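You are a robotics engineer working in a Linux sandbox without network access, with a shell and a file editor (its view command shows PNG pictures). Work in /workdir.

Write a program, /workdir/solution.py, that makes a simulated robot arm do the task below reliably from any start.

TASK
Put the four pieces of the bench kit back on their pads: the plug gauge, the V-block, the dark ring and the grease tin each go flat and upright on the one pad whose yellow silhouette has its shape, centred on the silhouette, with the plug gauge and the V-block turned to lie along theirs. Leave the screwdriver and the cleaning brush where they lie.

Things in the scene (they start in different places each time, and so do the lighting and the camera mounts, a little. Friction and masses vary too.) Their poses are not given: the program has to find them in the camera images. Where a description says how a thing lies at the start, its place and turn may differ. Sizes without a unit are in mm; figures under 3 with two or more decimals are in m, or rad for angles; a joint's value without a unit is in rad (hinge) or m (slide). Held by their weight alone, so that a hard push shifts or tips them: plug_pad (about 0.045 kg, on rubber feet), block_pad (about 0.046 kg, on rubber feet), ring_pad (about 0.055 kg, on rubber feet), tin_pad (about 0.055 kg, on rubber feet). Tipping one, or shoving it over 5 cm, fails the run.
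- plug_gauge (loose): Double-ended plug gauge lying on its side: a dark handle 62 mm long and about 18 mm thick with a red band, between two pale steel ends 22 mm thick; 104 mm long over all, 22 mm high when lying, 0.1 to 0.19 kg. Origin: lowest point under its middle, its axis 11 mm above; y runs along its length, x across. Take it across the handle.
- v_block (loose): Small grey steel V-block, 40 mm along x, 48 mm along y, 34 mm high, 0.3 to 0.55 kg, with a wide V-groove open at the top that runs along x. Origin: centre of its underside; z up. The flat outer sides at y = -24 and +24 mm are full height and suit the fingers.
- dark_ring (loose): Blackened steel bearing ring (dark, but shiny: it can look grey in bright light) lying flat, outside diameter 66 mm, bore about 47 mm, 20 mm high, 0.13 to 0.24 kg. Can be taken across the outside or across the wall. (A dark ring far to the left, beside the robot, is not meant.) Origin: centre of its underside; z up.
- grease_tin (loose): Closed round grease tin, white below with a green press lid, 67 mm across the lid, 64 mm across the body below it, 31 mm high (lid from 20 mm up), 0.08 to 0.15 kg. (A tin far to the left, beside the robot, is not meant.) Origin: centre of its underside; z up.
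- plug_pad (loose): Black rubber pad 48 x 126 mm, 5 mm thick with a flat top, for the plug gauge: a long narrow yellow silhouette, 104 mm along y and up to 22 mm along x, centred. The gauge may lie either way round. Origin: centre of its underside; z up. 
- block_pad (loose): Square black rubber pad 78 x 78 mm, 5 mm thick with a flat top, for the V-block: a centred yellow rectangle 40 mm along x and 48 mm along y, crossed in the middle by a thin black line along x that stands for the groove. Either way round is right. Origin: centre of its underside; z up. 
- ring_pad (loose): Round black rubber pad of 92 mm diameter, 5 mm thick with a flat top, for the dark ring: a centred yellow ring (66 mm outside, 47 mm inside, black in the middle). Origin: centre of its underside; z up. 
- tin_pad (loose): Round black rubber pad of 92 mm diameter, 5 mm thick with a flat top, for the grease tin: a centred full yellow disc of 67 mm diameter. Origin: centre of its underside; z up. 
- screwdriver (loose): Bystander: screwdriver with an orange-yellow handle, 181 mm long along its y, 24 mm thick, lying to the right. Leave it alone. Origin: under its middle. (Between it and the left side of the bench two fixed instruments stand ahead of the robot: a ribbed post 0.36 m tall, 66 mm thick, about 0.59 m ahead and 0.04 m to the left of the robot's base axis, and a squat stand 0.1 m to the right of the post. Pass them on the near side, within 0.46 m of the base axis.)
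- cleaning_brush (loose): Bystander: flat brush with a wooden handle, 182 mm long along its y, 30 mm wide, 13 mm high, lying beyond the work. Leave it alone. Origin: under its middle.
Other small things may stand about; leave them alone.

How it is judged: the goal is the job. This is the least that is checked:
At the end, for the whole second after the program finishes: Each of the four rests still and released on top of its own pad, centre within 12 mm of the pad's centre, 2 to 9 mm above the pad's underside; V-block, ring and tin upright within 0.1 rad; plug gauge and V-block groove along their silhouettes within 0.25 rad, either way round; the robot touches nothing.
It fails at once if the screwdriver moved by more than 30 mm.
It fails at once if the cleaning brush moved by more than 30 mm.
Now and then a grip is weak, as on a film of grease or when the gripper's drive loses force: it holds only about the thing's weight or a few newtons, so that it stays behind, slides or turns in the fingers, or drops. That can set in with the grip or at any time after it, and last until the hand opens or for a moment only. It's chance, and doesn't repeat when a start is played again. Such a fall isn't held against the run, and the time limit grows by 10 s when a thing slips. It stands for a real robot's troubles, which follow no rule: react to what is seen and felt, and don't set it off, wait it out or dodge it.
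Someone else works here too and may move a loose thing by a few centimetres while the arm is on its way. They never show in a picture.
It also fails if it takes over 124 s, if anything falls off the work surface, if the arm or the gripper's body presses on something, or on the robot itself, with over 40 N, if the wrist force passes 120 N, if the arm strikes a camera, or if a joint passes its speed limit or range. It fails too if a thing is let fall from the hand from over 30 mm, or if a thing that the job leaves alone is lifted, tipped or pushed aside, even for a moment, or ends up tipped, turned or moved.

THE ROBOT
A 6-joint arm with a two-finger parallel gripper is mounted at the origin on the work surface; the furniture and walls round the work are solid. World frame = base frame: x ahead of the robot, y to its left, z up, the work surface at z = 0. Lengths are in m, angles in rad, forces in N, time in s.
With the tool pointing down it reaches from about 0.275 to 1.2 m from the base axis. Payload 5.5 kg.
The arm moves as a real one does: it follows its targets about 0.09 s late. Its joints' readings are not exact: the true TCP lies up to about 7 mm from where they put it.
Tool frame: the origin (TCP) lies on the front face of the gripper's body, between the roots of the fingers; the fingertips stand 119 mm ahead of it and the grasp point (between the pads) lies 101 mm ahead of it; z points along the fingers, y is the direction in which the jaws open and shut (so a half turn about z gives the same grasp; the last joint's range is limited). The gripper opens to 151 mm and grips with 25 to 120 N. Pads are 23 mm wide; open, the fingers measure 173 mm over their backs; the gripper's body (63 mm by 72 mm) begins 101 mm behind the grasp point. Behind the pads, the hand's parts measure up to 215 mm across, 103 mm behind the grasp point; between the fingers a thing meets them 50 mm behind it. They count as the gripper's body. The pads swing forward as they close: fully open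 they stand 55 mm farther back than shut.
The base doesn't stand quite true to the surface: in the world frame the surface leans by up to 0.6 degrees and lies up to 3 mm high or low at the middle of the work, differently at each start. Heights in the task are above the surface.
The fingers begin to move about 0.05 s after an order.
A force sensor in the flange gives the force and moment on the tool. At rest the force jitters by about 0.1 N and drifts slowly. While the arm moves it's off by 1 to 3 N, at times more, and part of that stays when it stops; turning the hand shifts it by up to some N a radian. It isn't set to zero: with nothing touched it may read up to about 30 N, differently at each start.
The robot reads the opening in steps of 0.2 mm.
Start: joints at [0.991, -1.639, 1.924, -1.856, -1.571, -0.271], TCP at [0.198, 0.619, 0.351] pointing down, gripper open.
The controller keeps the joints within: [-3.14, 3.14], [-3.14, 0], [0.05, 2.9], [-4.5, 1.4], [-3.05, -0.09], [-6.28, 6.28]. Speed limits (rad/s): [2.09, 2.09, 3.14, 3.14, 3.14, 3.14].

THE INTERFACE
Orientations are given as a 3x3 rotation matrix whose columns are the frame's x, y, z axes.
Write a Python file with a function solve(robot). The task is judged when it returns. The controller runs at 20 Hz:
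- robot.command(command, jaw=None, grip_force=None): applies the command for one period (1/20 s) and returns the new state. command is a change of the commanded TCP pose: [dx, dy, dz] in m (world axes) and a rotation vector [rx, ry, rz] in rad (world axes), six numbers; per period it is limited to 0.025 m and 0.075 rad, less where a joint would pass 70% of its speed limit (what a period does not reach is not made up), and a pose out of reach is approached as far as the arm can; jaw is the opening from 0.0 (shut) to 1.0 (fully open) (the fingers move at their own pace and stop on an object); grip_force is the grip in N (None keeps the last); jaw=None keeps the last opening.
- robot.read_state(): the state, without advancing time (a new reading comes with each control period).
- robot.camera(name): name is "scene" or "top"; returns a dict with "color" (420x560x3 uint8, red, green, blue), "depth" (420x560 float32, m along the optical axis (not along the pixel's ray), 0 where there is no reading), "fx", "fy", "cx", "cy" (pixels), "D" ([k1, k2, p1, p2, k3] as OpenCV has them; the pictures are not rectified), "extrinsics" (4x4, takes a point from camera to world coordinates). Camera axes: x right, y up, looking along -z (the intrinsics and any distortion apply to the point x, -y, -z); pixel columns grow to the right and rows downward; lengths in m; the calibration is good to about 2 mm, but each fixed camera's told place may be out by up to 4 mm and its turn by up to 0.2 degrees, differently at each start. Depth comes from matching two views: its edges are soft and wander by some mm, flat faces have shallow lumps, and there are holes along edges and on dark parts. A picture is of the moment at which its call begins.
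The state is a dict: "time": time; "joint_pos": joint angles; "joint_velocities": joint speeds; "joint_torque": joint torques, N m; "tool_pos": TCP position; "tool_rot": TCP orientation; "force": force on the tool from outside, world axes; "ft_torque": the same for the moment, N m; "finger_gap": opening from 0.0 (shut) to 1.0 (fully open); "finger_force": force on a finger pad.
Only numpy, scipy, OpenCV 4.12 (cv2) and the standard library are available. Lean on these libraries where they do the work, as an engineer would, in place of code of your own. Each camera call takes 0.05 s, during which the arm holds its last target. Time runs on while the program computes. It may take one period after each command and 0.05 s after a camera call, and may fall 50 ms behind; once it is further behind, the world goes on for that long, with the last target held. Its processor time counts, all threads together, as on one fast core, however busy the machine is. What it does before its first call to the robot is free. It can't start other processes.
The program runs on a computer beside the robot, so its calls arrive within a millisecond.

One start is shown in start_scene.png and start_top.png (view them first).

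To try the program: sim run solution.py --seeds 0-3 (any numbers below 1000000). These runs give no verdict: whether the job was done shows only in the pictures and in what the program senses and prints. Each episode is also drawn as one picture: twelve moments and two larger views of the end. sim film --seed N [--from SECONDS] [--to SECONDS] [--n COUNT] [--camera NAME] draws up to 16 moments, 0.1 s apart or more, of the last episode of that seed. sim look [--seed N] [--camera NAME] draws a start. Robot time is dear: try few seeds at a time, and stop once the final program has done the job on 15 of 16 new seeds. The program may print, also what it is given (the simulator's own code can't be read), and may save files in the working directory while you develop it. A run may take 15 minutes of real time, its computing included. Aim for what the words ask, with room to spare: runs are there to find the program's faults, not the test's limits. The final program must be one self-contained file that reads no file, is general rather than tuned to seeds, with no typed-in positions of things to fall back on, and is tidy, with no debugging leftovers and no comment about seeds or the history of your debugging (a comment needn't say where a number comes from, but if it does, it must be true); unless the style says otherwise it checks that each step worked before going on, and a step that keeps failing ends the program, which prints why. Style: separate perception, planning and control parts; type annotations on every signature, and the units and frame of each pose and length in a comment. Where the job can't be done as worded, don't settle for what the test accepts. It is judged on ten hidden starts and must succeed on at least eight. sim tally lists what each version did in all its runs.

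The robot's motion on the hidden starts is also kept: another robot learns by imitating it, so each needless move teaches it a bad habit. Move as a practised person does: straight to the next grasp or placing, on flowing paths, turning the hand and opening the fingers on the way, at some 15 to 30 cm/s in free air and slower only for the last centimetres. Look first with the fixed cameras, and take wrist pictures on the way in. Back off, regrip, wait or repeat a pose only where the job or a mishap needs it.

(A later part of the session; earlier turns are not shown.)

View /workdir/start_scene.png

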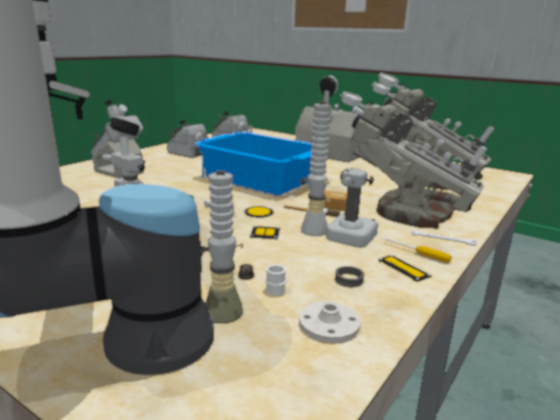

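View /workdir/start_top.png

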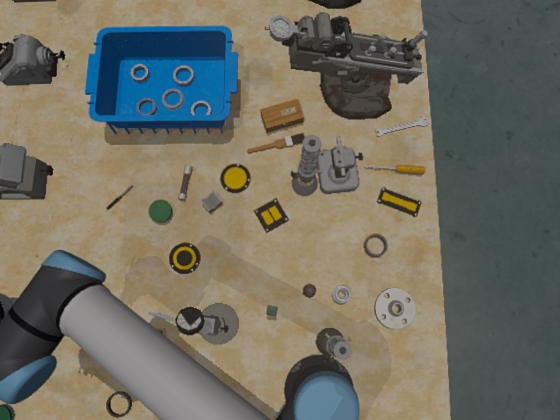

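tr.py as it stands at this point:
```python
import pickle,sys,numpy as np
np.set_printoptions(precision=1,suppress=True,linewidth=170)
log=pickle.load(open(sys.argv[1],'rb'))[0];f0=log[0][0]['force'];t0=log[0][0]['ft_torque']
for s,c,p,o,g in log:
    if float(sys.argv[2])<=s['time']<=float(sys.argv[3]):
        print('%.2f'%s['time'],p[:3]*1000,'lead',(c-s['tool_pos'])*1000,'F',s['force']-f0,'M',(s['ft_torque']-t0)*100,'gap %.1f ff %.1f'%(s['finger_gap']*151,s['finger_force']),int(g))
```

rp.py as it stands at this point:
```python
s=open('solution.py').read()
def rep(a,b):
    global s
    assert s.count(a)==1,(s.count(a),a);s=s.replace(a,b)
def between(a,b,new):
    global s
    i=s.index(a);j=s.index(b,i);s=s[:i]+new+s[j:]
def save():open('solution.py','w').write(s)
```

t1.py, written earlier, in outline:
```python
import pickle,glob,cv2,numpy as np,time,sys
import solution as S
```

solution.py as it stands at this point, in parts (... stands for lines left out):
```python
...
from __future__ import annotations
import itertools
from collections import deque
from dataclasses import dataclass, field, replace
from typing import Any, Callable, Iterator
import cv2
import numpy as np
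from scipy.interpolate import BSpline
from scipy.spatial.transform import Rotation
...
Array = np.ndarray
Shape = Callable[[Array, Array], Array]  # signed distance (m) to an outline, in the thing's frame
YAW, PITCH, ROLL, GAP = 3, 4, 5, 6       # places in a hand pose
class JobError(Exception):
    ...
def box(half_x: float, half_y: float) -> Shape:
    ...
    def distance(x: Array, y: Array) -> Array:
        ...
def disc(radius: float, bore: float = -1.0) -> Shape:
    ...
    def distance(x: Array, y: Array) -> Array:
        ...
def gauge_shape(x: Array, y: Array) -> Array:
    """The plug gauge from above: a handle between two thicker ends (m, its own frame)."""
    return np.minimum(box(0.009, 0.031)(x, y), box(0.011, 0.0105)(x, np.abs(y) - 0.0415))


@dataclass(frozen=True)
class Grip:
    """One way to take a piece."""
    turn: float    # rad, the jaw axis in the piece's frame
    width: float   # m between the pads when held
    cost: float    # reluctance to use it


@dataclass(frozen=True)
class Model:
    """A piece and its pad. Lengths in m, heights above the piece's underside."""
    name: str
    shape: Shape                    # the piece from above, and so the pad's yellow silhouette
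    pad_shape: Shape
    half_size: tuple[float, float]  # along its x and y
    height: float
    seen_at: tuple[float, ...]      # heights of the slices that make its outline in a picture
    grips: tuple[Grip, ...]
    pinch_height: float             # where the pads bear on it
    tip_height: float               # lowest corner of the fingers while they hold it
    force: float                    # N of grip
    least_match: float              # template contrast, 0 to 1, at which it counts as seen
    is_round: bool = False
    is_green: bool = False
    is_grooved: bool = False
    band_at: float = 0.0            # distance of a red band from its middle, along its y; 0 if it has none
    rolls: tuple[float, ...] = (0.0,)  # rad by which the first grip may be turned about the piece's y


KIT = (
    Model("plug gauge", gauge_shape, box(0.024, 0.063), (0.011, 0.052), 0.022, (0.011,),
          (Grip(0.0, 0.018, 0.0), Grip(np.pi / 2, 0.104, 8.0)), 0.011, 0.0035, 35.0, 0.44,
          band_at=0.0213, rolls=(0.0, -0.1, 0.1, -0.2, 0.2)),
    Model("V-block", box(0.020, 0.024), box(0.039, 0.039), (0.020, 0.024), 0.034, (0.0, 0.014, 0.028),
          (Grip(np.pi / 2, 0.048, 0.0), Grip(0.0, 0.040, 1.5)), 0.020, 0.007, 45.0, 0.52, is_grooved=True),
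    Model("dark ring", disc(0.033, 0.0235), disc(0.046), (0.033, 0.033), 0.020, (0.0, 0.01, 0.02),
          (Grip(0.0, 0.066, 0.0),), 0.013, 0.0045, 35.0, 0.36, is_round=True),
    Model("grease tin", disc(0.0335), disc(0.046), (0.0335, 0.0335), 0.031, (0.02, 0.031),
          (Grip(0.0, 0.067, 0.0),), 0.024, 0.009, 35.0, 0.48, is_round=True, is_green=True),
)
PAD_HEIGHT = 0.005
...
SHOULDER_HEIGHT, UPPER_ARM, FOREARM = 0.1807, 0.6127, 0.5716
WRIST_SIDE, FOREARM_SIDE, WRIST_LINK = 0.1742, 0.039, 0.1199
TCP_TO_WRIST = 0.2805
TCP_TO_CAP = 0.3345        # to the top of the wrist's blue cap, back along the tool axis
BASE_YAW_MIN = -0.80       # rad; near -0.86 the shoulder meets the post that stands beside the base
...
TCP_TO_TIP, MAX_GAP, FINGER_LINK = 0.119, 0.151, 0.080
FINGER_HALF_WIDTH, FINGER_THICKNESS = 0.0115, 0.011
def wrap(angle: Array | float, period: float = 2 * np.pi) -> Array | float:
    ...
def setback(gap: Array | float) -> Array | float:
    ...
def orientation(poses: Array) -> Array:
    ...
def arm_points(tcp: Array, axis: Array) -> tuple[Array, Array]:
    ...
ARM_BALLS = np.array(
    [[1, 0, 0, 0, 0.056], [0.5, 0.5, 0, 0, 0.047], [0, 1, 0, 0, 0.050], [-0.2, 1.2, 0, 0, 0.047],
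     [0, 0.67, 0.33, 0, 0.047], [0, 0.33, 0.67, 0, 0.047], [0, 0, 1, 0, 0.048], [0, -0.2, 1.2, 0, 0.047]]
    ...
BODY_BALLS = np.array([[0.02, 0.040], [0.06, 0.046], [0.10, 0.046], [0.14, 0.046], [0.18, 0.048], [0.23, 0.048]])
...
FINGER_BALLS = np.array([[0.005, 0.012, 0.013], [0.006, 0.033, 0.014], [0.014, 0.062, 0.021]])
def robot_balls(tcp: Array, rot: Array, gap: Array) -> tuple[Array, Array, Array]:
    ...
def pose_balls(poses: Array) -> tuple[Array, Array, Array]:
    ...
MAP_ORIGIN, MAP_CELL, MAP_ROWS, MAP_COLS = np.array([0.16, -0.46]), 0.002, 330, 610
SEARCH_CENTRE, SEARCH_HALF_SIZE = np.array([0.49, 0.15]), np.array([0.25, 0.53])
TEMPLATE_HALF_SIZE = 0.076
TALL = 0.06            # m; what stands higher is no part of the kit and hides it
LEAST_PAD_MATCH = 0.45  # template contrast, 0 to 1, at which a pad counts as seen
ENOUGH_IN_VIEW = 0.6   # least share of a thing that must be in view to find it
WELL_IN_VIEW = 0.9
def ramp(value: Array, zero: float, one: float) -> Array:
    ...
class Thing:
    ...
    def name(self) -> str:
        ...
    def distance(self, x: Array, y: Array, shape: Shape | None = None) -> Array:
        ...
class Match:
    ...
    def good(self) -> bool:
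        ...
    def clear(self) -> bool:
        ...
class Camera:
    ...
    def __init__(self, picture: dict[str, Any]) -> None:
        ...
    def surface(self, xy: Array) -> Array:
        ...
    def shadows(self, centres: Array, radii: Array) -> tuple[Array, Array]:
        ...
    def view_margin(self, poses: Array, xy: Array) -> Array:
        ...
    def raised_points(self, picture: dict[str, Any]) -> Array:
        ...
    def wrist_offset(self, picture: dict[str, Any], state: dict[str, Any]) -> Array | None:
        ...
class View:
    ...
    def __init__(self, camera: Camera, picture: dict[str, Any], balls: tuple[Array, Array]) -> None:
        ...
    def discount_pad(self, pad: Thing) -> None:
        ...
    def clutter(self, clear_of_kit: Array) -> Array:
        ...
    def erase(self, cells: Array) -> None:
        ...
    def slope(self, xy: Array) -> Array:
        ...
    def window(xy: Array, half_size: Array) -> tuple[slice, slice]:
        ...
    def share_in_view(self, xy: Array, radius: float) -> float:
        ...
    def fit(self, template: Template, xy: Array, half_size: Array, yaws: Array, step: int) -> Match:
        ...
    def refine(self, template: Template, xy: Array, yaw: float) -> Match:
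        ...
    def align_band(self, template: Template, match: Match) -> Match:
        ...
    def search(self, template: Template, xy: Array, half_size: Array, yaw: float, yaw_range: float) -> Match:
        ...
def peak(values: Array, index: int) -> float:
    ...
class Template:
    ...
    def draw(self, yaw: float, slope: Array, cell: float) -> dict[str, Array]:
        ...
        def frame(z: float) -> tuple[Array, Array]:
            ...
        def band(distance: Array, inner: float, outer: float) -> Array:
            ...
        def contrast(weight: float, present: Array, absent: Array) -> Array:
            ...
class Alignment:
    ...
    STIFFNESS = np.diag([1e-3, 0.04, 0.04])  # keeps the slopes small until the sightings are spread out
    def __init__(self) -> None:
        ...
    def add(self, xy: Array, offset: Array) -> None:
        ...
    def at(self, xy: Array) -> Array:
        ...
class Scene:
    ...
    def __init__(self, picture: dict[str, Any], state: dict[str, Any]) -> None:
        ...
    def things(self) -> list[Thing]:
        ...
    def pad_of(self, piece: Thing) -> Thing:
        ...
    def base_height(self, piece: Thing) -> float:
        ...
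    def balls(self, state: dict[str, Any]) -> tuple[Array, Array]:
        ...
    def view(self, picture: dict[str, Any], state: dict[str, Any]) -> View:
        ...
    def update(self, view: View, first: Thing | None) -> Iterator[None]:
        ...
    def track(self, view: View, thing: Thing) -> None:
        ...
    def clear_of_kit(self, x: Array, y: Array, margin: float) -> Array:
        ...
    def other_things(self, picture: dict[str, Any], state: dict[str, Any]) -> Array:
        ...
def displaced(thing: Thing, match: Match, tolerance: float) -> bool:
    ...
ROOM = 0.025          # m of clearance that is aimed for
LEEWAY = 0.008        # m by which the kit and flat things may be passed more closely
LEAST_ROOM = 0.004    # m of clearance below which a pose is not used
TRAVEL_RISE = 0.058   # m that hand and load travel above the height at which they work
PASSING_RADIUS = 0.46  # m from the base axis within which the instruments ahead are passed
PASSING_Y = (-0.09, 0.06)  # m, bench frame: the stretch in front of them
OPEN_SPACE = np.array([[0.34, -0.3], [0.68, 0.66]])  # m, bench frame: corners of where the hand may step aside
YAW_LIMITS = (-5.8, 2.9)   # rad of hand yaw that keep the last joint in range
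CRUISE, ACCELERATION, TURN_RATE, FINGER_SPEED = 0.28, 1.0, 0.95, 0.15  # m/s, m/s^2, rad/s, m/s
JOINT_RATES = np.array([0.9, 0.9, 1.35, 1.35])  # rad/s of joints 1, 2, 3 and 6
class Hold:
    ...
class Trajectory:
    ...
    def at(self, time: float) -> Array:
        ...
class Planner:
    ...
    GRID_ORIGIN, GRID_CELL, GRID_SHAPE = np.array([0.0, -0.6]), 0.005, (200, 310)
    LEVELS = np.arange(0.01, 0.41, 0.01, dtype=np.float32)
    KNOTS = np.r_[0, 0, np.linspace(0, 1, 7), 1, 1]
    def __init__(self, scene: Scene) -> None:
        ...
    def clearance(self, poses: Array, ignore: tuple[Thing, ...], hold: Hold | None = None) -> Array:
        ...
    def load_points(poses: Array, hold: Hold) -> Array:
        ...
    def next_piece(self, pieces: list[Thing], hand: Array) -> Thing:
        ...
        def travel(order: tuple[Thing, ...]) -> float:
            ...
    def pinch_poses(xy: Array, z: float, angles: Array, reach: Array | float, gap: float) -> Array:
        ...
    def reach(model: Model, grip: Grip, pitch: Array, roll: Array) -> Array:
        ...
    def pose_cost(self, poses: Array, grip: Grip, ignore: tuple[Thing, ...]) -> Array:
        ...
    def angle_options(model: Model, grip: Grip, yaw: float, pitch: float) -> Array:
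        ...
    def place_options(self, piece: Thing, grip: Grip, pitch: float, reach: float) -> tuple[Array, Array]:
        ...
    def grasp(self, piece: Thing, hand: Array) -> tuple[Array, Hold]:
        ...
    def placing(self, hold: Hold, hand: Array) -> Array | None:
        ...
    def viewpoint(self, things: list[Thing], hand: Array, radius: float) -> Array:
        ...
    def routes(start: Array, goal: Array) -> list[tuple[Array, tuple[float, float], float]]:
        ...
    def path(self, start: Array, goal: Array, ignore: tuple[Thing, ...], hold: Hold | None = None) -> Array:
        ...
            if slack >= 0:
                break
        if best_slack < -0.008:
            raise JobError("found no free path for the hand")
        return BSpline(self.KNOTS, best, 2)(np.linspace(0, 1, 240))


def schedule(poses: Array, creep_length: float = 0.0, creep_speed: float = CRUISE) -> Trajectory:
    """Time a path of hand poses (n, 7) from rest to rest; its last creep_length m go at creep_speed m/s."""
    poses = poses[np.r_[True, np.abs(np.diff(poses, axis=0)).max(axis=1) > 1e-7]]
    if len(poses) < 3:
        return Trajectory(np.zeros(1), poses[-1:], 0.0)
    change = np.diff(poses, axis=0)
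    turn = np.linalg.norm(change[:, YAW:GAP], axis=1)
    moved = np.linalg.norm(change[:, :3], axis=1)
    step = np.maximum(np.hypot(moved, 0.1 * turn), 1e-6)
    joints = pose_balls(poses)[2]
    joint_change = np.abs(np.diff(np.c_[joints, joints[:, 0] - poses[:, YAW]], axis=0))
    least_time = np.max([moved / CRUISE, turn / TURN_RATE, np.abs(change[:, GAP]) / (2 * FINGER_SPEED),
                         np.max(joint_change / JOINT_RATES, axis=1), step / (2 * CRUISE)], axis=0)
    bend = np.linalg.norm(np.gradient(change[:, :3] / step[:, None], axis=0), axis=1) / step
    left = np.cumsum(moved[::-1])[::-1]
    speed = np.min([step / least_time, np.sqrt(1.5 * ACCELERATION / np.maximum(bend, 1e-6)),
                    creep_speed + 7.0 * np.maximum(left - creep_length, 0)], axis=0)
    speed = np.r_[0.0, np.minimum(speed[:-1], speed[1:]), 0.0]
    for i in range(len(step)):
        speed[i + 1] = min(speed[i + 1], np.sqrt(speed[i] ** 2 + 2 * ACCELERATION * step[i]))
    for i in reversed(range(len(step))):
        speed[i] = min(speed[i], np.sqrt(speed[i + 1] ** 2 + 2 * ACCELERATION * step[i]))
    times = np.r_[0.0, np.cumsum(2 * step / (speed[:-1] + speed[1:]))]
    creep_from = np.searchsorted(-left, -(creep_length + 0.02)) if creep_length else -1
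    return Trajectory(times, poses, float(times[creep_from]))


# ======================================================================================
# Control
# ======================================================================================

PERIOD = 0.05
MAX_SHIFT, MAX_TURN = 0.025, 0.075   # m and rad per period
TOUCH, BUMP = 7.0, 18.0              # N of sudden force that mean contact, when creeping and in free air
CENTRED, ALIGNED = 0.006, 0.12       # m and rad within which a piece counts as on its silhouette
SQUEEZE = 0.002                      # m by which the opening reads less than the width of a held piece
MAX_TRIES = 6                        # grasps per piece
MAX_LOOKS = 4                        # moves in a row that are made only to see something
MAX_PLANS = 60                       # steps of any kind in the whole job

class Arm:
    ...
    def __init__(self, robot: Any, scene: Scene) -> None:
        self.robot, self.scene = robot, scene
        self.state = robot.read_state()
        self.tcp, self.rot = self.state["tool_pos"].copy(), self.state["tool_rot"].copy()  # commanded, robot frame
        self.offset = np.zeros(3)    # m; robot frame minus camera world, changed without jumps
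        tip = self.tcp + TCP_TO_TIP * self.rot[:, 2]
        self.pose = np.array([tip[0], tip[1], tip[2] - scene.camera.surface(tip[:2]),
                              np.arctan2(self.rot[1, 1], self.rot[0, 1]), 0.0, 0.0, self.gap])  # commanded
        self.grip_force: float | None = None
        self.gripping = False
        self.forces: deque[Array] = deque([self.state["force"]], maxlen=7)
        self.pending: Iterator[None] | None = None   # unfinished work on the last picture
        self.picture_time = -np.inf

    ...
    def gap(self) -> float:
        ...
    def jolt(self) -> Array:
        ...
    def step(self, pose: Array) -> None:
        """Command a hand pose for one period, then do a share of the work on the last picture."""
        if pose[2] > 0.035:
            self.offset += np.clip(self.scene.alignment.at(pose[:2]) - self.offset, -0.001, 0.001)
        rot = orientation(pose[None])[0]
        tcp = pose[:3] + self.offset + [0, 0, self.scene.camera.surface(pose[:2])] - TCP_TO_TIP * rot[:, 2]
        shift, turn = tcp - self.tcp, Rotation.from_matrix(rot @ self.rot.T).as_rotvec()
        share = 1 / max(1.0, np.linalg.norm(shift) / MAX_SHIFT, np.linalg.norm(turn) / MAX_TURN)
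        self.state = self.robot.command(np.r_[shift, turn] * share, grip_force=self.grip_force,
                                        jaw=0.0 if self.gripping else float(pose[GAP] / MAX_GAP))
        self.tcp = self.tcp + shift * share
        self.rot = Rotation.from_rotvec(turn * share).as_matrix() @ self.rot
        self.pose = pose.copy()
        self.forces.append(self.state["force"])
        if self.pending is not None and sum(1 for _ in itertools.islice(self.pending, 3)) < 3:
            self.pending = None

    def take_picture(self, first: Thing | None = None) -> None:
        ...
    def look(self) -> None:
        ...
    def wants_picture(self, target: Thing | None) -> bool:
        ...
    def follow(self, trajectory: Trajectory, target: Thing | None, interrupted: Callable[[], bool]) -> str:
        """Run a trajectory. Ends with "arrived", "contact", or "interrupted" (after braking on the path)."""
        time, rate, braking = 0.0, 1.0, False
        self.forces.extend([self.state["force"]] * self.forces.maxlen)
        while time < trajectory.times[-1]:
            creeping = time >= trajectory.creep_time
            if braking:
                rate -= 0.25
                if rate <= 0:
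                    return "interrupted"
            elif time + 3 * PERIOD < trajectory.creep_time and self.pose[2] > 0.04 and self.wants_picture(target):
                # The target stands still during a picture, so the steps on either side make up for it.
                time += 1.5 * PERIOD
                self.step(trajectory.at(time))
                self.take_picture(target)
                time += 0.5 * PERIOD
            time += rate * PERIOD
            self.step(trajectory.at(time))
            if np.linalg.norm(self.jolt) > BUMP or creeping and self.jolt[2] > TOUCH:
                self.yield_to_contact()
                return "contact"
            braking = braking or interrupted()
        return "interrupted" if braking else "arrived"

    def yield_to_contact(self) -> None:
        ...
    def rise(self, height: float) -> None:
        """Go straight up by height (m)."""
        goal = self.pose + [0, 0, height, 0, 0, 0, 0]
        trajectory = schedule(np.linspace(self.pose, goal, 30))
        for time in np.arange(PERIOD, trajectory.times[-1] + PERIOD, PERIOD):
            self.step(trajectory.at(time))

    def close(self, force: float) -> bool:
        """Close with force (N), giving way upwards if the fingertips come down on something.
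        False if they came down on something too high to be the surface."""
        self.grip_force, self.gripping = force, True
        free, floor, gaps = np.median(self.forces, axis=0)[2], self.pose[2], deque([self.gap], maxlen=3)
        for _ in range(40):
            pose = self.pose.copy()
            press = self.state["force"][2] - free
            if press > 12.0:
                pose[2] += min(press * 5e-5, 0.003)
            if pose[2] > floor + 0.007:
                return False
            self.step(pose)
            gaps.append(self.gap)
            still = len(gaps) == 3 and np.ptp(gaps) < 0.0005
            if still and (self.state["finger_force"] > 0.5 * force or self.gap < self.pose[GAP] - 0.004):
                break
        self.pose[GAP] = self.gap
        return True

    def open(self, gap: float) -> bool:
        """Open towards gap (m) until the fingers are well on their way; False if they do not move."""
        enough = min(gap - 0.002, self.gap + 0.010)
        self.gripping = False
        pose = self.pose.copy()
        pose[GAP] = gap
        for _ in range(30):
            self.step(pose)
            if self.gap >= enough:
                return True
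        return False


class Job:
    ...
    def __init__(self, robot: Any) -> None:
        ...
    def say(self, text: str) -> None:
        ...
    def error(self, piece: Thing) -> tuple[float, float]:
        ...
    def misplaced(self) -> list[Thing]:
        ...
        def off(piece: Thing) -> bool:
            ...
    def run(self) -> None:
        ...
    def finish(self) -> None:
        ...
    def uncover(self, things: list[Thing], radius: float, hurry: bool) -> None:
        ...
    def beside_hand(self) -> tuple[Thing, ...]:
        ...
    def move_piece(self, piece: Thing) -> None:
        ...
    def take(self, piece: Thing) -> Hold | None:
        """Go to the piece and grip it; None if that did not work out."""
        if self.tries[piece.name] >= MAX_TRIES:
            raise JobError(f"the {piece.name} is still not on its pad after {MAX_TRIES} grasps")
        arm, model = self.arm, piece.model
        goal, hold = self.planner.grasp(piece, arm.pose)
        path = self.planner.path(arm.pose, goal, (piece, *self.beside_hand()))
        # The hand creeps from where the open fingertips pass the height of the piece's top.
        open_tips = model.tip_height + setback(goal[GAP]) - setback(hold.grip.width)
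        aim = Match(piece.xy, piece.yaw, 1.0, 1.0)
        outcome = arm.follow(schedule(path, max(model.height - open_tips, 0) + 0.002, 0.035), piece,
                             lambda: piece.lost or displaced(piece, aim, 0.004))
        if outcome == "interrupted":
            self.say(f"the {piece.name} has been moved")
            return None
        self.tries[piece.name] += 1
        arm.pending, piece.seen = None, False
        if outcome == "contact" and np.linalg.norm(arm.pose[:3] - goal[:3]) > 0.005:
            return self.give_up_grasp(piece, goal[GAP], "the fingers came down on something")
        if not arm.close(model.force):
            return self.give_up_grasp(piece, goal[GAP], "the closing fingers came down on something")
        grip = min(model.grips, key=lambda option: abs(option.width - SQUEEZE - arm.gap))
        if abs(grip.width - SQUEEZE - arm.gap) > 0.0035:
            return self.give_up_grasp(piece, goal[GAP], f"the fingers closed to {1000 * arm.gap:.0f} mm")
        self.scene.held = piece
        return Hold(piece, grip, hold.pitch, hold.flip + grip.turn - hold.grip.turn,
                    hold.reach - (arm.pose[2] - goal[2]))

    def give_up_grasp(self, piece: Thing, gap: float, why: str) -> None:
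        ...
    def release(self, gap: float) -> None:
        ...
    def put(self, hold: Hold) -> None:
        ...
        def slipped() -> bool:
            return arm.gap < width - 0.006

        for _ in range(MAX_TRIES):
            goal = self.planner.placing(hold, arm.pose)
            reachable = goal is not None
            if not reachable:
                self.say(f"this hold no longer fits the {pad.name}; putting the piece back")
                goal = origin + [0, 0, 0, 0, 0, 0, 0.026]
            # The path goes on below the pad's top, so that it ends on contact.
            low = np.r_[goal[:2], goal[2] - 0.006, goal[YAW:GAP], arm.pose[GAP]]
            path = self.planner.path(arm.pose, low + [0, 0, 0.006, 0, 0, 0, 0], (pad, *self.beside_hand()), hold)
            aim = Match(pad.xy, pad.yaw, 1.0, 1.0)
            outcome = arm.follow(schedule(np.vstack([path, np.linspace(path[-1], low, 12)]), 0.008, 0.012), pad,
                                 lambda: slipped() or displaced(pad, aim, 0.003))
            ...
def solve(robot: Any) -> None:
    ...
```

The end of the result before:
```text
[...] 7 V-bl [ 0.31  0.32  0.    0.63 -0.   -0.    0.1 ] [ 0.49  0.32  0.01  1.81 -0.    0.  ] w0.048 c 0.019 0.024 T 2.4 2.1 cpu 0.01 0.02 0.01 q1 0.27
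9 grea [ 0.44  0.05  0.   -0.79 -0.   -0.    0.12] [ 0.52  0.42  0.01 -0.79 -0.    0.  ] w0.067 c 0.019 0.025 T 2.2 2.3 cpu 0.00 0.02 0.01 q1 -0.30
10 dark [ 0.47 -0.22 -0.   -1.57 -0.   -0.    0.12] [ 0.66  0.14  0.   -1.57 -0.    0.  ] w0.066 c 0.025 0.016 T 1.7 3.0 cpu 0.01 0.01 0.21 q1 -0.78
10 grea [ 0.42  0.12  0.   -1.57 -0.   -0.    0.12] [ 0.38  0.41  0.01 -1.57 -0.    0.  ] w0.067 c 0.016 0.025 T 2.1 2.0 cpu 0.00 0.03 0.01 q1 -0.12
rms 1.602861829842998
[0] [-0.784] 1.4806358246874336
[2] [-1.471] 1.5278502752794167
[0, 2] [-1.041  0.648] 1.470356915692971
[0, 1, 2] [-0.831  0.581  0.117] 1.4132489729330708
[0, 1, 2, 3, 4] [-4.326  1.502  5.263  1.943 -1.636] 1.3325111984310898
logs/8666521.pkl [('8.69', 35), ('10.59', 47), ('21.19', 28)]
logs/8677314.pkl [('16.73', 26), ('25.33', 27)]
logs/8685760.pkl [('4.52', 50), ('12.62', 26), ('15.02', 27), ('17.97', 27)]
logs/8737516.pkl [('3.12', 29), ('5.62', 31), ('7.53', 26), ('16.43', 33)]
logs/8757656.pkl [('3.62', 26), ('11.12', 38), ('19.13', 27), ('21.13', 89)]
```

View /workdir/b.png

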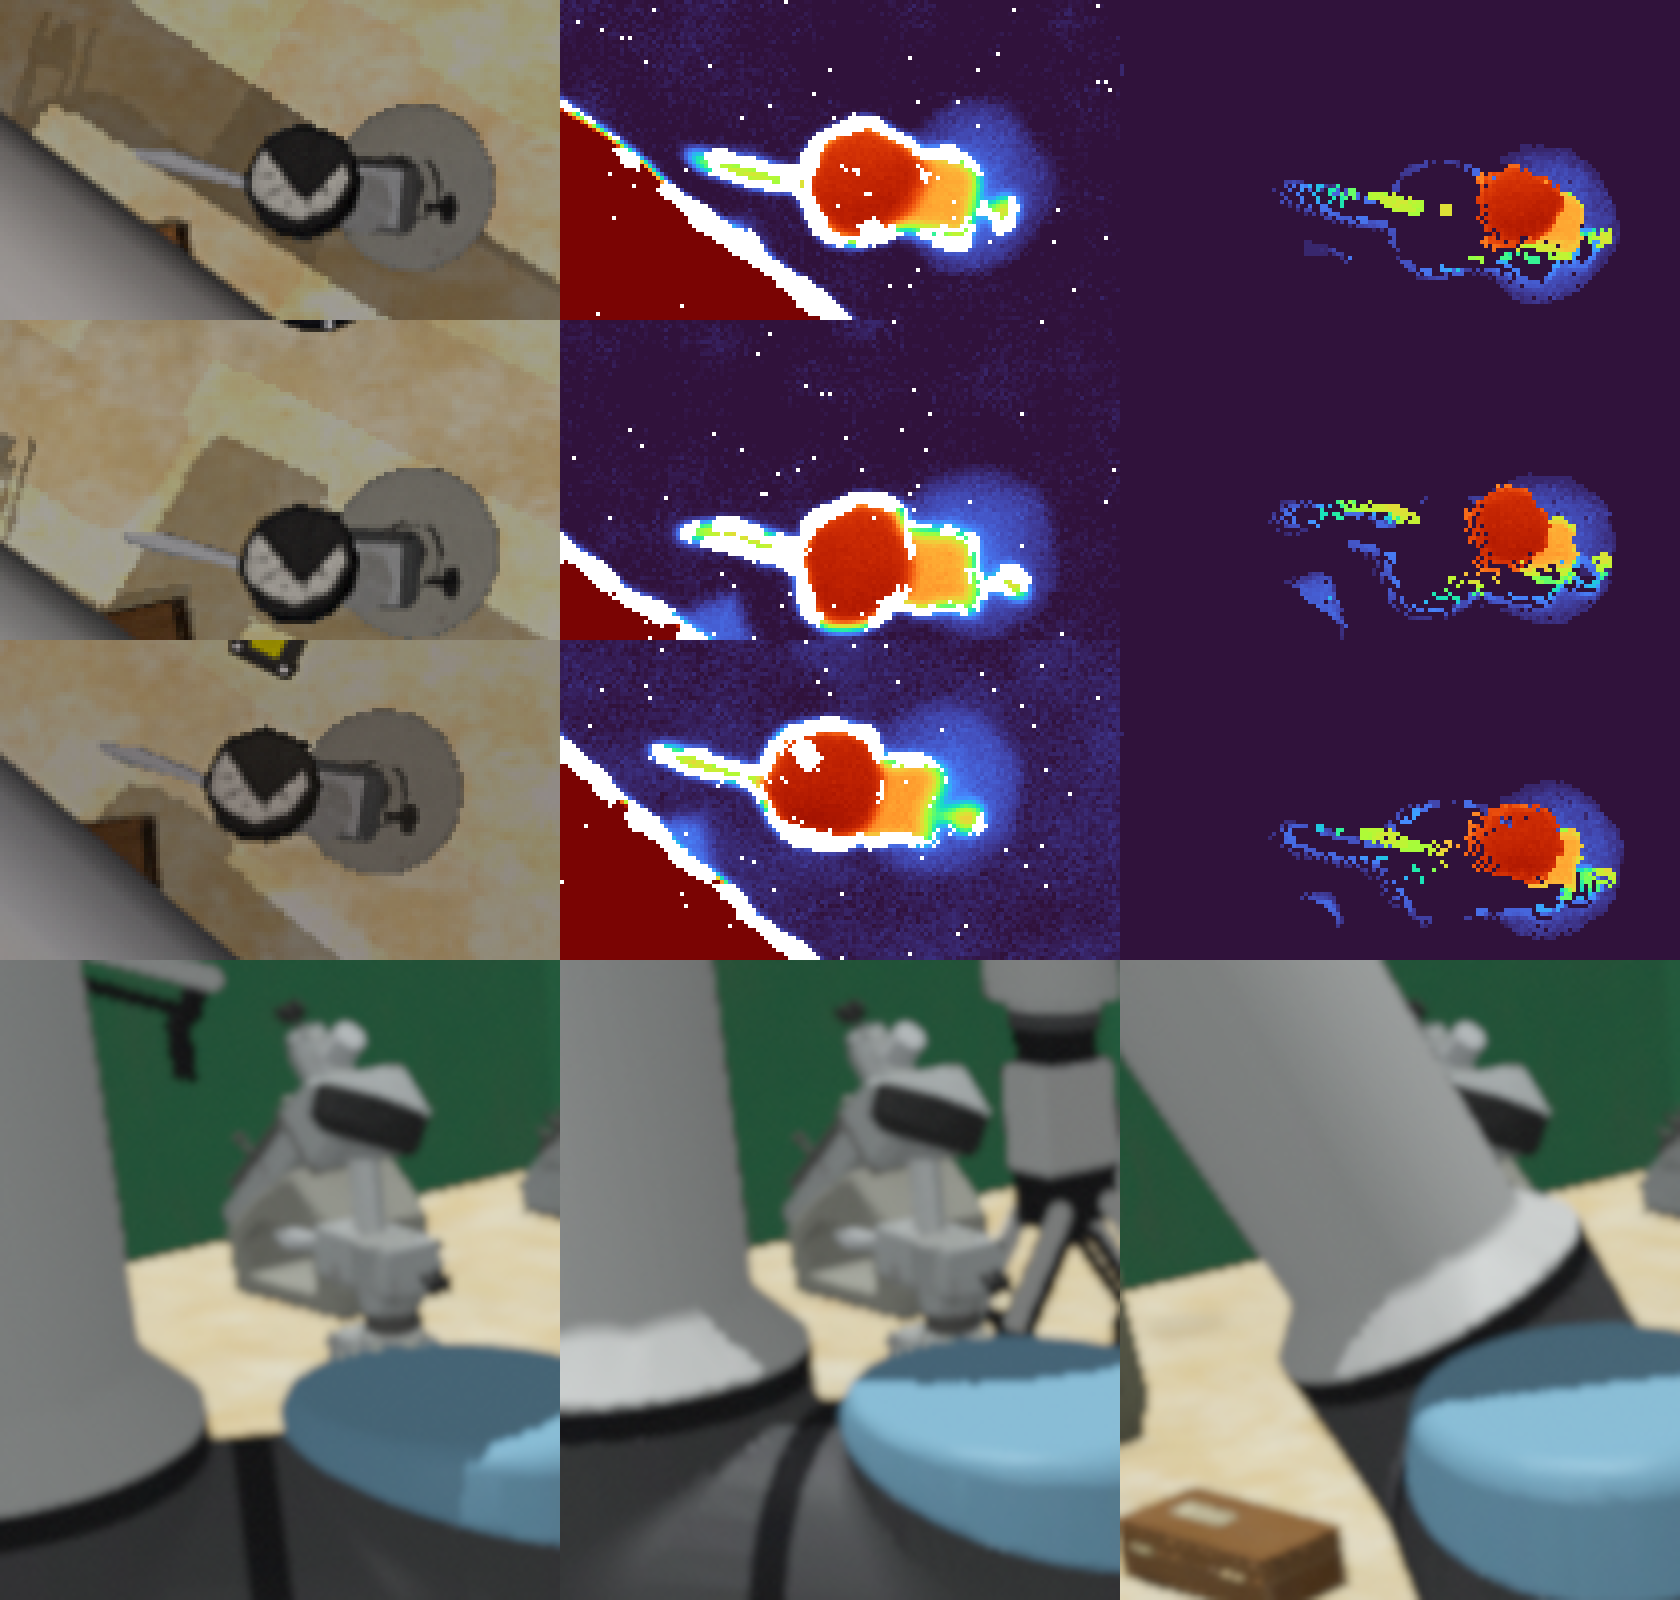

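```bash
cd /workdir; python3 tr.py logs/8757656.pkl 18.95 19.45;echo; python3 tr.py logs/8757656.pkl 20.8 21.35; echo; python3 tr.py logs/8685760.pkl 4.2 4.7; echo;python3 tr.py logs/8666521.pkl 8.55 8.9; python3 tr.py logs/8666521.pkl 10.3 10.75
```

```text
18.98 [421.7 123.1   1.6] lead [0. 0. 0.] F [-1.4  7.  -0.4] M [ 16.  -16.7  -6.5] gap 88.8 ff 0.0 1
19.03 [421.7 123.1   1.6] lead [0. 0. 0.] F [-1.4  6.9 -0.4] M [ 16.2 -16.9  -6.6] gap 80.5 ff 0.0 1
19.08 [421.7 123.1   1.6] lead [0. 0. 0.] F [-1.3  7.1 -0.5] M [ 15.8 -16.2  -5.9] gap 72.6 ff 0.0 1
19.13 [421.7 123.1   1.6] lead [-0.1  0.  -0.1] F [-11.8   5.3  23.8] M [-11.1 326.   -6.1] gap 65.6 ff 32.3 1
19.18 [421.7 123.1   1.6] lead [-0.3  0.   0.8] F [-1.   6.5  2.3] M [  7.3 -44.2  -5.7] gap 65.3 ff 36.9 1
19.23 [421.7 123.1   2.9] lead [-0.1  0.   0.5] F [-1.5  7.4 -2. ] M [ 16.2 -12.2  -6.3] gap 65.3 ff 37.9 1
19.28 [421.7 123.1   2.9] lead [ 0.  -0.   1.4] F [-1.4  7.1 -2.1] M [ 15.  -15.7  -5.3] gap 65.3 ff 37.9 1
19.33 [421.7 123.1   4.1] lead [ 0.1 -0.   4.3] F [-0.6  6.7 -3.4] M [ 15.  -17.6  -5.9] gap 65.3 ff 38.0 1
19.38 [421.7 123.1   7.9] lead [ 0.3 -0.   8.3] F [ 0.2  6.8 -3.2] M [ 13.9 -14.8  -6.8] gap 65.3 ff 38.0 1
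19.43 [421.7 123.1  14.1] lead [ 0.4 -0.  12.5] F [-1.4  6.7 -3.1] M [ 14.4 -13.9  -6. ] gap 65.3 ff 38.0 1

20.83 [376.7 409.4  29.3] lead [ -0.2   0.3 -11.7] F [-0.1  7.3 -1.4] M [ 33.9 -13.2  -6.7] gap 65.1 ff 42.2 1
20.88 [376.7 409.4  23.1] lead [ 0.1  0.  -8.8] F [-1.3  7.5 -2.3] M [ 22.4 -13.1  -6.6] gap 65.1 ff 42.2 1
20.93 [376.7 409.4  18.7] lead [ 0.2  0.  -6.2] F [-0.7  7.1 -2.9] M [ 17.9 -14.3  -7.3] gap 65.1 ff 42.2 1
20.98 [376.7 409.4  15.6] lead [ 0.3  0.1 -4.2] F [-1.6  5.9 -1.9] M [ 18.1 -13.6  -6. ] gap 65.1 ff 42.2 1
21.03 [376.7 409.4  13.4] lead [ 0.3  0.1 -2.9] F [-1.7  6.6 -2.3] M [ 17.1 -15.1  -6.5] gap 65.1 ff 42.2 1
21.08 [376.7 409.4  11.8] lead [-0.1  0.1 -2.6] F [-29.8 -13.4  69.8] M [-784.8 1078.   -14.9] gap 65.1 ff 47.9 1
21.13 [376.7 409.4  10.8] lead [-0.3 -0.1  0.3] F [-34.  -15.9  78.8] M [-937.3 1274.6  -26.9] gap 65.1 ff 48.8 1
21.18 [376.8 409.4  13.3] lead [-0.3 -0.1 -0.3] F [-7.4  0.9 17.1] M [-196.6  231.5   -2.1] gap 65.1 ff 43.7 0
21.23 [376.8 409.4  13.3] lead [-0.2 -0.1 -0.3] F [-1.1  6.3 -0.1] M [ 18.7 -15.   -5.7] gap 71.3 ff 0.0 0
21.28 [376.8 409.4  13.3] lead [-0.1 -0.1 -0.2] F [-1.   6.  -0.5] M [ 15.9 -14.1  -6.4] gap 79.3 ff 0.0 0
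21.33 [376.8 409.4  13.3] lead [-0.  -0.   1.1] F [-1.   6.6 -0.8] M [ 16.3 -15.5  -6.6] gap 87.3 ff 0.0 0

4.22 [459.5 250.6   4.9] lead [ 0.2  0.  -0.8] F [ 1.2 -1.1 -2.7] M [-12.5 -17.4  -0.7] gap 62.8 ff 38.0 1
4.27 [459.5 250.6   4.3] lead [ 0.2  0.  -0.8] F [ 1.2 -0.9 -2.8] M [-13.7 -17.   -0.1] gap 62.8 ff 38.0 1
4.32 [459.5 250.6   3.7] lead [ 0.2  0.  -0.8] F [ 0.7 -1.2 -2.8] M [-12.9 -16.7   0.3] gap 62.8 ff 38.0 1
4.37 [459.5 250.6   3.1] lead [ 0.2  0.  -0.8] F [ 0.3 -1.6 -2.6] M [-13.8 -16.5   0.5] gap 62.8 ff 38.0 1
4.42 [459.5 250.6   2.5] lead [ 0.2  0.  -0.8] F [-1.1 -0.9  2.5] M [-6.3 12.9  0.2] gap 62.8 ff 38.6 1
4.47 [459.5 250.6   1.9] lead [ 0.   0.  -1.1] F [-14.7  -4.8  29.3] M [-152.1  554.4    0.9] gap 62.8 ff 41.0 1
4.52 [459.5 250.6   1.3] lead [-0.1 -0.   0.1] F [-22.2  -6.7  43. ] M [-219.5  852.2    0.6] gap 62.8 ff 42.4 1
4.57 [459.5 250.6   2.4] lead [-0.  -0.  -0.1] F [-13.   -4.3  21.3] M [-136.8  482.5   -2.4] gap 62.8 ff 40.2 0
4.62 [459.5 250.6   2.4] lead [-0.  -0.  -0.1] F [ 0.2 -1.3 -0.1] M [-12.1 -15.3   0.8] gap 69.3 ff 0.0 0
4.67 [459.5 250.6   2.4] lead [-0.  -0.  -0.1] F [ 0.2 -1.2 -0.2] M [-14.2 -13.5  -0.8] gap 77.3 ff 0.0 0

8.59 [ 436.1 -139.2   -2.6] lead [ 0. -0.  0.] F [ 1.7  0.1 -0.2] M [-13.6 -21.9   2. ] gap 79.5 ff 0.0 1
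8.64 [ 436.1 -139.2   -2.6] lead [ 0. -0.  0.] F [ 1.8 -0.   0.1] M [-15.5 -25.9   1.1] gap 71.6 ff 0.2 1
8.69 [ 436.1 -139.2   -2.6] lead [-0.1  0.1 -0.1] F [-4.9  5.  34. ] M [156.5 236.5   0.9] gap 64.1 ff 24.6 1
8.74 [ 436.1 -139.2   -2.6] lead [-0.4  0.3  1.1] F [ 2.  -0.4  3.3] M [-27.7 -37.5   0.9] gap 63.3 ff 36.5 1
8.79 [ 436.1 -139.2   -0.9] lead [-0.1  0.1  0.8] F [ 1.2  0.2 -2.2] M [ -6.2 -12.8   0.9] gap 63.3 ff 37.9 1
8.84 [ 436.1 -139.2   -0.9] lead [ 0.1 -0.1  0.3] F [ 1.4 -0.5 -2.3] M [-15.6 -18.6   0.1] gap 63.3 ff 37.9 1
8.89 [ 436.1 -139.2   -0.9] lead [ 0.1 -0.1  1.4] F [ 1.5 -0.5 -2.7] M [-16.1 -21.4   1. ] gap 63.3 ff 37.9 1
10.34 [417.5  -4.3   5.6] lead [ 0.2 -0.1 -0.8] F [ 1.3 -0.5 -2. ] M [-14.2 -20.4   0.8] gap 63.3 ff 37.9 1
10.39 [417.5  -4.3   5. ] lead [ 0.2 -0.1 -0.8] F [ 1.3 -0.4 -2.2] M [-15.4 -20.    0.5] gap 63.3 ff 37.9 1
10.44 [417.5  -4.3   4.4] lead [ 0.2 -0.1 -0.8] F [ 1.1 -0.4 -1.7] M [-15.7 -20.4   0.7] gap 63.3 ff 37.9 1
10.49 [417.5  -4.3   3.8] lead [ 0.2 -0.1 -0.8] F [ 1.1 -0.7 -1.5] M [-14.1 -20.9   1. ] gap 63.3 ff 37.9 1
10.54 [417.5  -4.3   3.2] lead [ 0.1 -0.  -1. ] F [-11.    4.5  25.7] M [164.4 453.1  -3.4] gap 63.3 ff 40.0 1
10.59 [417.5  -4.3   2.6] lead [-0.1  0.1  0.2] F [-19.1   8.1  41.5] M [301.9 788.5  -6.7] gap 63.3 ff 41.3 1
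10.64 [417.5  -4.3   3.6] lead [-0.1  0.1 -0.1] F [-6.9  3.1 16.5] M [108.1 298.    1. ] gap 63.3 ff 39.2 0
10.69 [417.5  -4.3   3.6] lead [-0.1  0.  -0.1] F [ 1.4 -0.2  0.5] M [-14.1 -20.9   0.3] gap 69.6 ff 0.0 0
10.74 [417.5  -4.3   3.6] lead [-0.1  0.  -0.1] F [ 1.2 -0.2  0.4] M [-11.8 -17.5   1.5] gap 77.5 ff 0.0 0
```

```bash
cd /workdir; python3 tr.py logs/8757656.pkl 19.45 20.8 | cut -c1-30,50-140; python3 - <<'E'
import pickle,glob,numpy as np
for f in sorted(glob.glob('/workdir/logs/*.pkl')):
    log=pickle.load(open(f,'rb'))[0];seg=[]
    for s,c,p,o,g in log+[(None,0,0,0,False)]:
        if g and p[2]>.025:seg.append((s['finger_gap']*151,s['finger_force']))
        if not g and seg:a=np.array(seg);print(f[-11:],a.min(0).round(1),a.max(0).round(1));seg=[]
E
```

```text
19.48 [421.7 123.1  22.9] lead [-1.3  7.6 -3.2] M [ 13.2 -14.6  -7.4] gap 65.3 ff 38.0 1
19.53 [421.7 123.1  33.6] lead [ 0.3  6.6 -2.7] M [  9.5 -14.5  -6.5] gap 65.3 ff 38.0 1
19.58 [421.6 124.   42.6] lead [-0.6  3.8 -2.9] M [-48.7 -28.6  -7.1] gap 65.3 ff 38.0 1
19.68 [420.4 131.6  52.6] lead [-0.1  1.5 -0.1] M [-99.3 -43.   -4.7] gap 65.3 ff 38.0 1
19.73 [417.9 147.3  58.8] lead [-1.4  4.5  0.2] M [-33.6 -16.5  -5.8] gap 66.3 ff 12.3 1
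19.78 [415.8 161.   60.6] lead [-1.9  5.7  0.8] M [  3.1 -20.4  -5.3] gap 66.6 ff 9.3 1
19.83 [413.6 174.8  60.9] lead [-1.6  6.7  0.3] M [ 11.9 -19.3  -5.5] gap 66.6 ff 8.7 1
19.88 [411.4 188.6  60.9] lead [-0.7  3.4 -0.6] M [-44.8 -18.1  -6.1] gap 65.1 ff 42.2 1
19.98 [408.2 209.3  60.9] lead [-0.2  1.7 -2.1] M [-75.9 -25.5  -5. ] gap 65.1 ff 42.2 1
20.03 [404.9 230.1  60.9] lead [-1.5  7.2 -0.1] M [  5.6 -17.3  -4.2] gap 65.1 ff 42.2 1
20.08 [402.7 243.9  60.9] lead [-0.4  8.5 -0.6] M [ 27.8 -14.7  -6.4] gap 65.1 ff 42.2 1
20.13 [400.6 257.8  60.9] lead [-1.3  7.3 -1.7] M [ 21.1 -15.2  -5.5] gap 65.1 ff 42.2 1
20.18 [398.4 271.6  60.9] lead [ 0.5  3.2 -1.4] M [-40.4 -23.5  -6. ] gap 65.1 ff 42.2 1
20.28 [395.1 292.3  60.9] lead [-0.3  1.2 -0.2] M [-73.3 -31.6  -5.8] gap 65.1 ff 42.2 1
20.33 [391.9 313.1  60.9] lead [-0.2  3.9 -1.1] M [  6.3 -13.7  -4.8] gap 65.1 ff 42.2 1
20.38 [389.7 326.9  60.9] lead [-1.1  5.1 -0.6] M [ 27.9 -14.9  -5.3] gap 65.1 ff 42.2 1
20.43 [387.5 340.7  60.9] lead [-2.2  7.9 -1.4] M [ 22.5 -14.2  -6.4] gap 65.1 ff 42.2 1
20.48 [385.3 354.6  60.9] lead [-3.2  7.7 -1.3] M [ 19.4 -14.   -5.6] gap 65.1 ff 42.2 1
20.53 [383.2 368.4  60.8] lead [-1.7  6.4 -2.6] M [ 18.5 -14.6  -5. ] gap 65.1 ff 42.2 1
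20.58 [381.  382.2  59.5] lead [-0.8  7.1 -1.1] M [ 32.  -12.2  -5.8] gap 65.1 ff 42.2 1
20.63 [379.1 394.2  56.6] lead [-0.1  8.   0.8] M [55.6 -8.8 -5.7] gap 65.1 ff 42.2 1
20.68 [377.7 403.   51.9] lead [-1.2 10.3  0.4] M [70.1 -6.9 -6.8] gap 65.1 ff 42.2 1
20.73 [376.9 407.9  45.7] lead] F [-1.7  8.8  0. ] M [72. -6. -6.] gap 65.1 ff 42.2 1
20.78 [376.7 409.4  37.8] lead] F [-1.5  9.  -0.9] M [58.1 -9.5 -6.2] gap 65.1 ff 42.2 1
8666521.pkl [66.1 20.4] [66.1 20.6]
8666521.pkl [63.3 37.9] [63.3 37.9]
8666521.pkl [15.5 35.1] [15.5 35.1]
8666521.pkl [46.6 48.5] [46.6 48.5]
8677314.pkl [62.6 37.6] [62.6 37.7]
8677314.pkl [46.6 47.6] [46.6 47.8]
8677314.pkl [15.5 35.1] [15.5 35.2]
8677314.pkl [65.3 38. ] [65.3 38. ]
8685760.pkl [62.8 38. ] [62.8 38. ]
8685760.pkl [15.5 30.4] [16.  35.1]
8685760.pkl [65.6 37.9] [65.6 38. ]
8685760.pkl [37.9 46.2] [37.9 46.5]
8737516.pkl [46.6 47.5] [46.6 47.7]
8737516.pkl [63.1 37.8] [63.1 37.9]
8737516.pkl [15.5 35.1] [15.5 35.1]
8737516.pkl [65.3 37.9] [65.3 38. ]
8757656.pkl [15.5 35. ] [15.5 35. ]
8757656.pkl [46.6 47. ] [46.6 47.2]
8757656.pkl [62.8 37.9] [62.8 38.1]
8757656.pkl [65.1  8.7] [66.6 42.2]
```

```bash
cd /workdir; cat > p6.py <<'E'
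from rp import *
rep("    force: float                    # N of grip\n","")
rep("0.0035, 35.0, 0.44","0.0035, 0.44");rep("45.0, 0.52","0.52");rep("0.0045, 35.0, 0.36","0.0045, 0.36");rep("0.009, 35.0, 0.48","0.009, 0.48")
rep("TOUCH, BUMP =","GRIP_FORCE = 32.0                    # N\nTOUCH, BUMP =")
rep("        self.grip_force: float | None = None\n        self.gripping = False\n","        self.gripping = False\n        self.weakened = False        # the present grip has been felt to give\n")
rep("grip_force=self.grip_force","grip_force=GRIP_FORCE")
rep('''    def close(self, force: float) -> bool:
        """Close with force (N), giving''','''    def close(self) -> bool:
        """Close the hand, giving''')
rep("self.grip_force, self.gripping = force, True","self.gripping = True")
rep("0.5 * force or","0.5 * GRIP_FORCE or")
rep("""        self.pose[GAP] = self.gap
        return True""","""        self.pose[GAP], self.weakened = self.gap, False
        return True""")
rep("arm.close(model.force)","arm.close()")
rep("""        self.forces.append(self.state["force"])
""","""        self.forces.append(self.state["force"])
        self.weakened = self.gripping and (self.weakened or self.state["finger_force"] < 0.7 * GRIP_FORCE)
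""")
rep("""            elif time + 3 * PERIOD <""","""            elif creeping and self.weakened:
                # The piece may have slid down in the fingers, and then it meets the pad early.
                drop = self.pose[2] - trajectory.at(time + PERIOD)[2]
                rate = min(1.0, 0.025 * PERIOD / max(drop, 1e-6))
            elif time + 3 * PERIOD <""")
between("def schedule(","    poses = poses[np.r_",'''def schedule(poses: Array, slow_ends: tuple[tuple[float, float], ...] = ()) -> Trajectory:
    """Time a path of hand poses (n, 7) from rest to rest. Each of slow_ends is a length (m) at the
    path's end and the top speed (m/s) on it."""
''')
rep("""    speed = np.min([step / least_time, np.sqrt(1.5 * ACCELERATION / np.maximum(bend, 1e-6)),
                    creep_speed + 7.0 * np.maximum(left - creep_length, 0)], axis=0)""","""    speed = np.min([step / least_time, np.sqrt(1.5 * ACCELERATION / np.maximum(bend, 1e-6)),
                    *(top + 9.0 * np.maximum(left - length, 0) for length, top in slow_ends)], axis=0)""")
rep("np.searchsorted(-left, -(creep_length + 0.02)) if creep_length else -1","np.searchsorted(-left, -(max(slow_ends)[0] + 0.01)) if slow_ends else -1")
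rep("schedule(path, max(model.height - open_tips, 0) + 0.002, 0.035), piece,\n                             lambda","schedule(path, ((max(model.height - open_tips, 0) + 0.003, 0.035),)), piece,\n                             lambda")
rep("""            outcome = arm.follow(schedule(np.vstack([path, np.linspace(path[-1], low, 12)]), 0.008, 0.012), pad,
                                 lambda""","""            trajectory = schedule(np.vstack([path, np.linspace(path[-1], low, 12)]), ((0.008, 0.012), (0.022, 0.05)))
            outcome = arm.follow(trajectory, pad, lambda""")
save()
E
python3 p6.py; cat > mc.py <<'E'
from t1 import *
from multiprocessing import Pool
fs=sorted(glob.glob('cap/*.pkl'))
def run(k):
    rng=np.random.default_rng(k);d=pickle.load(open(fs[k],'rb'));sc=S.Scene(d['top'][0],d['s']);pl=S.Planner(sc);out=[];n=0;cp=[]
    low=pl.gaps[...,0]
    for it in range(25):
        placed=[]
        for t in sc.things:
            R=np.hypot(*t.model.half_size)*(.72 if t.model.is_round else 1)+(.015 if t.is_pad else 0)
            while True:
                xy=rng.uniform([.3,-.32],[.69,.53]);c=((xy-pl.GRID_ORIGIN)/.005).astype(int)
                if .42<np.hypot(*xy)<.72 and low[c[0],c[1]]>R+.03 and np.hypot(*(xy-[.585,.035]))>.11 and all(np.linalg.norm(xy-p)>R+r+.02 for p,r in placed):break
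            t.xy=xy;t.yaw=rng.uniform(-3,3);placed.append((xy,R))
        hand=np.array([.198,.619,.232,-.309,0,0,.151]);todo=list(sc.pieces);near=lambda h:tuple(x for x in sc.things if x.distance(*h[:2])<.025)
        while todo:
            p=pl.next_piece(todo,hand);todo=[x for x in todo if x is not p];t=time.process_time();n+=1;st='g'
            try:
                g,h=pl.grasp(p,hand);st='p1';P=pl.path(hand,g,(p,*near(hand)));c0=pl.clearance(P,(p,*near(hand))).min()
                sc.held=p;g2=g.copy();g2[6]=h.grip.width;st='pl';q=pl.placing(h,g2);q2=q.copy();q2[6]=g2[6];st='p2';P2=pl.path(g2,q2,(sc.pad_of(p),*near(g2)),h);c1=pl.clearance(P2,(sc.pad_of(p),*near(g2)),h).min()
                cp.append((time.process_time()-t,c0,c1,h.grip.width>.1,abs(g[5])+abs(q[5])>0,abs(g[4]),abs(g[3]-hand[3]),abs(q[3]-g[3])))
                hand=q
            except (S.JobError,AttributeError) as e:out.append('%d %s %s %s %.2f -> %s %.2f from %s'%(k,st,p.name,p.xy,p.yaw,sc.pad_of(p).xy,sc.pad_of(p).yaw,hand))
            sc.held=None;p.xy=sc.pad_of(p).xy;p.yaw=sc.pad_of(p).yaw
    return n,out,cp
with Pool(4) as P:r=P.map(run,range(16))
print(sum(x[0] for x in r),sum(len(x[1]) for x in r));[print(l) for x in r for l in x[1][:3]]
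c=np.vstack([x[2] for x in r]);print(c.mean(0));print(np.percentile(c,[0,1,5,50,95,99,100],axis=0))
E
OMP_NUM_THREADS=1 python3 mc.py
```

```text
1600 0
[0.028 0.024 0.025 0.    0.007 0.047 0.533 0.422]
[[0.016 0.008 0.012 0.    0.    0.    0.    0.   ]
 [0.017 0.018 0.018 0.    0.    0.    0.    0.   ]
 [0.018 0.02  0.022 0.    0.    0.    0.    0.   ]
 [0.022 0.025 0.025 0.    0.    0.    0.353 0.064]
 [0.044 0.025 0.025 0.    0.    0.3   1.517 1.437]
 [0.166 0.025 0.025 0.    0.    0.4   2.209 1.55 ]
 [0.442 0.025 0.025 0.    1.    0.6   3.049 2.824]]
```

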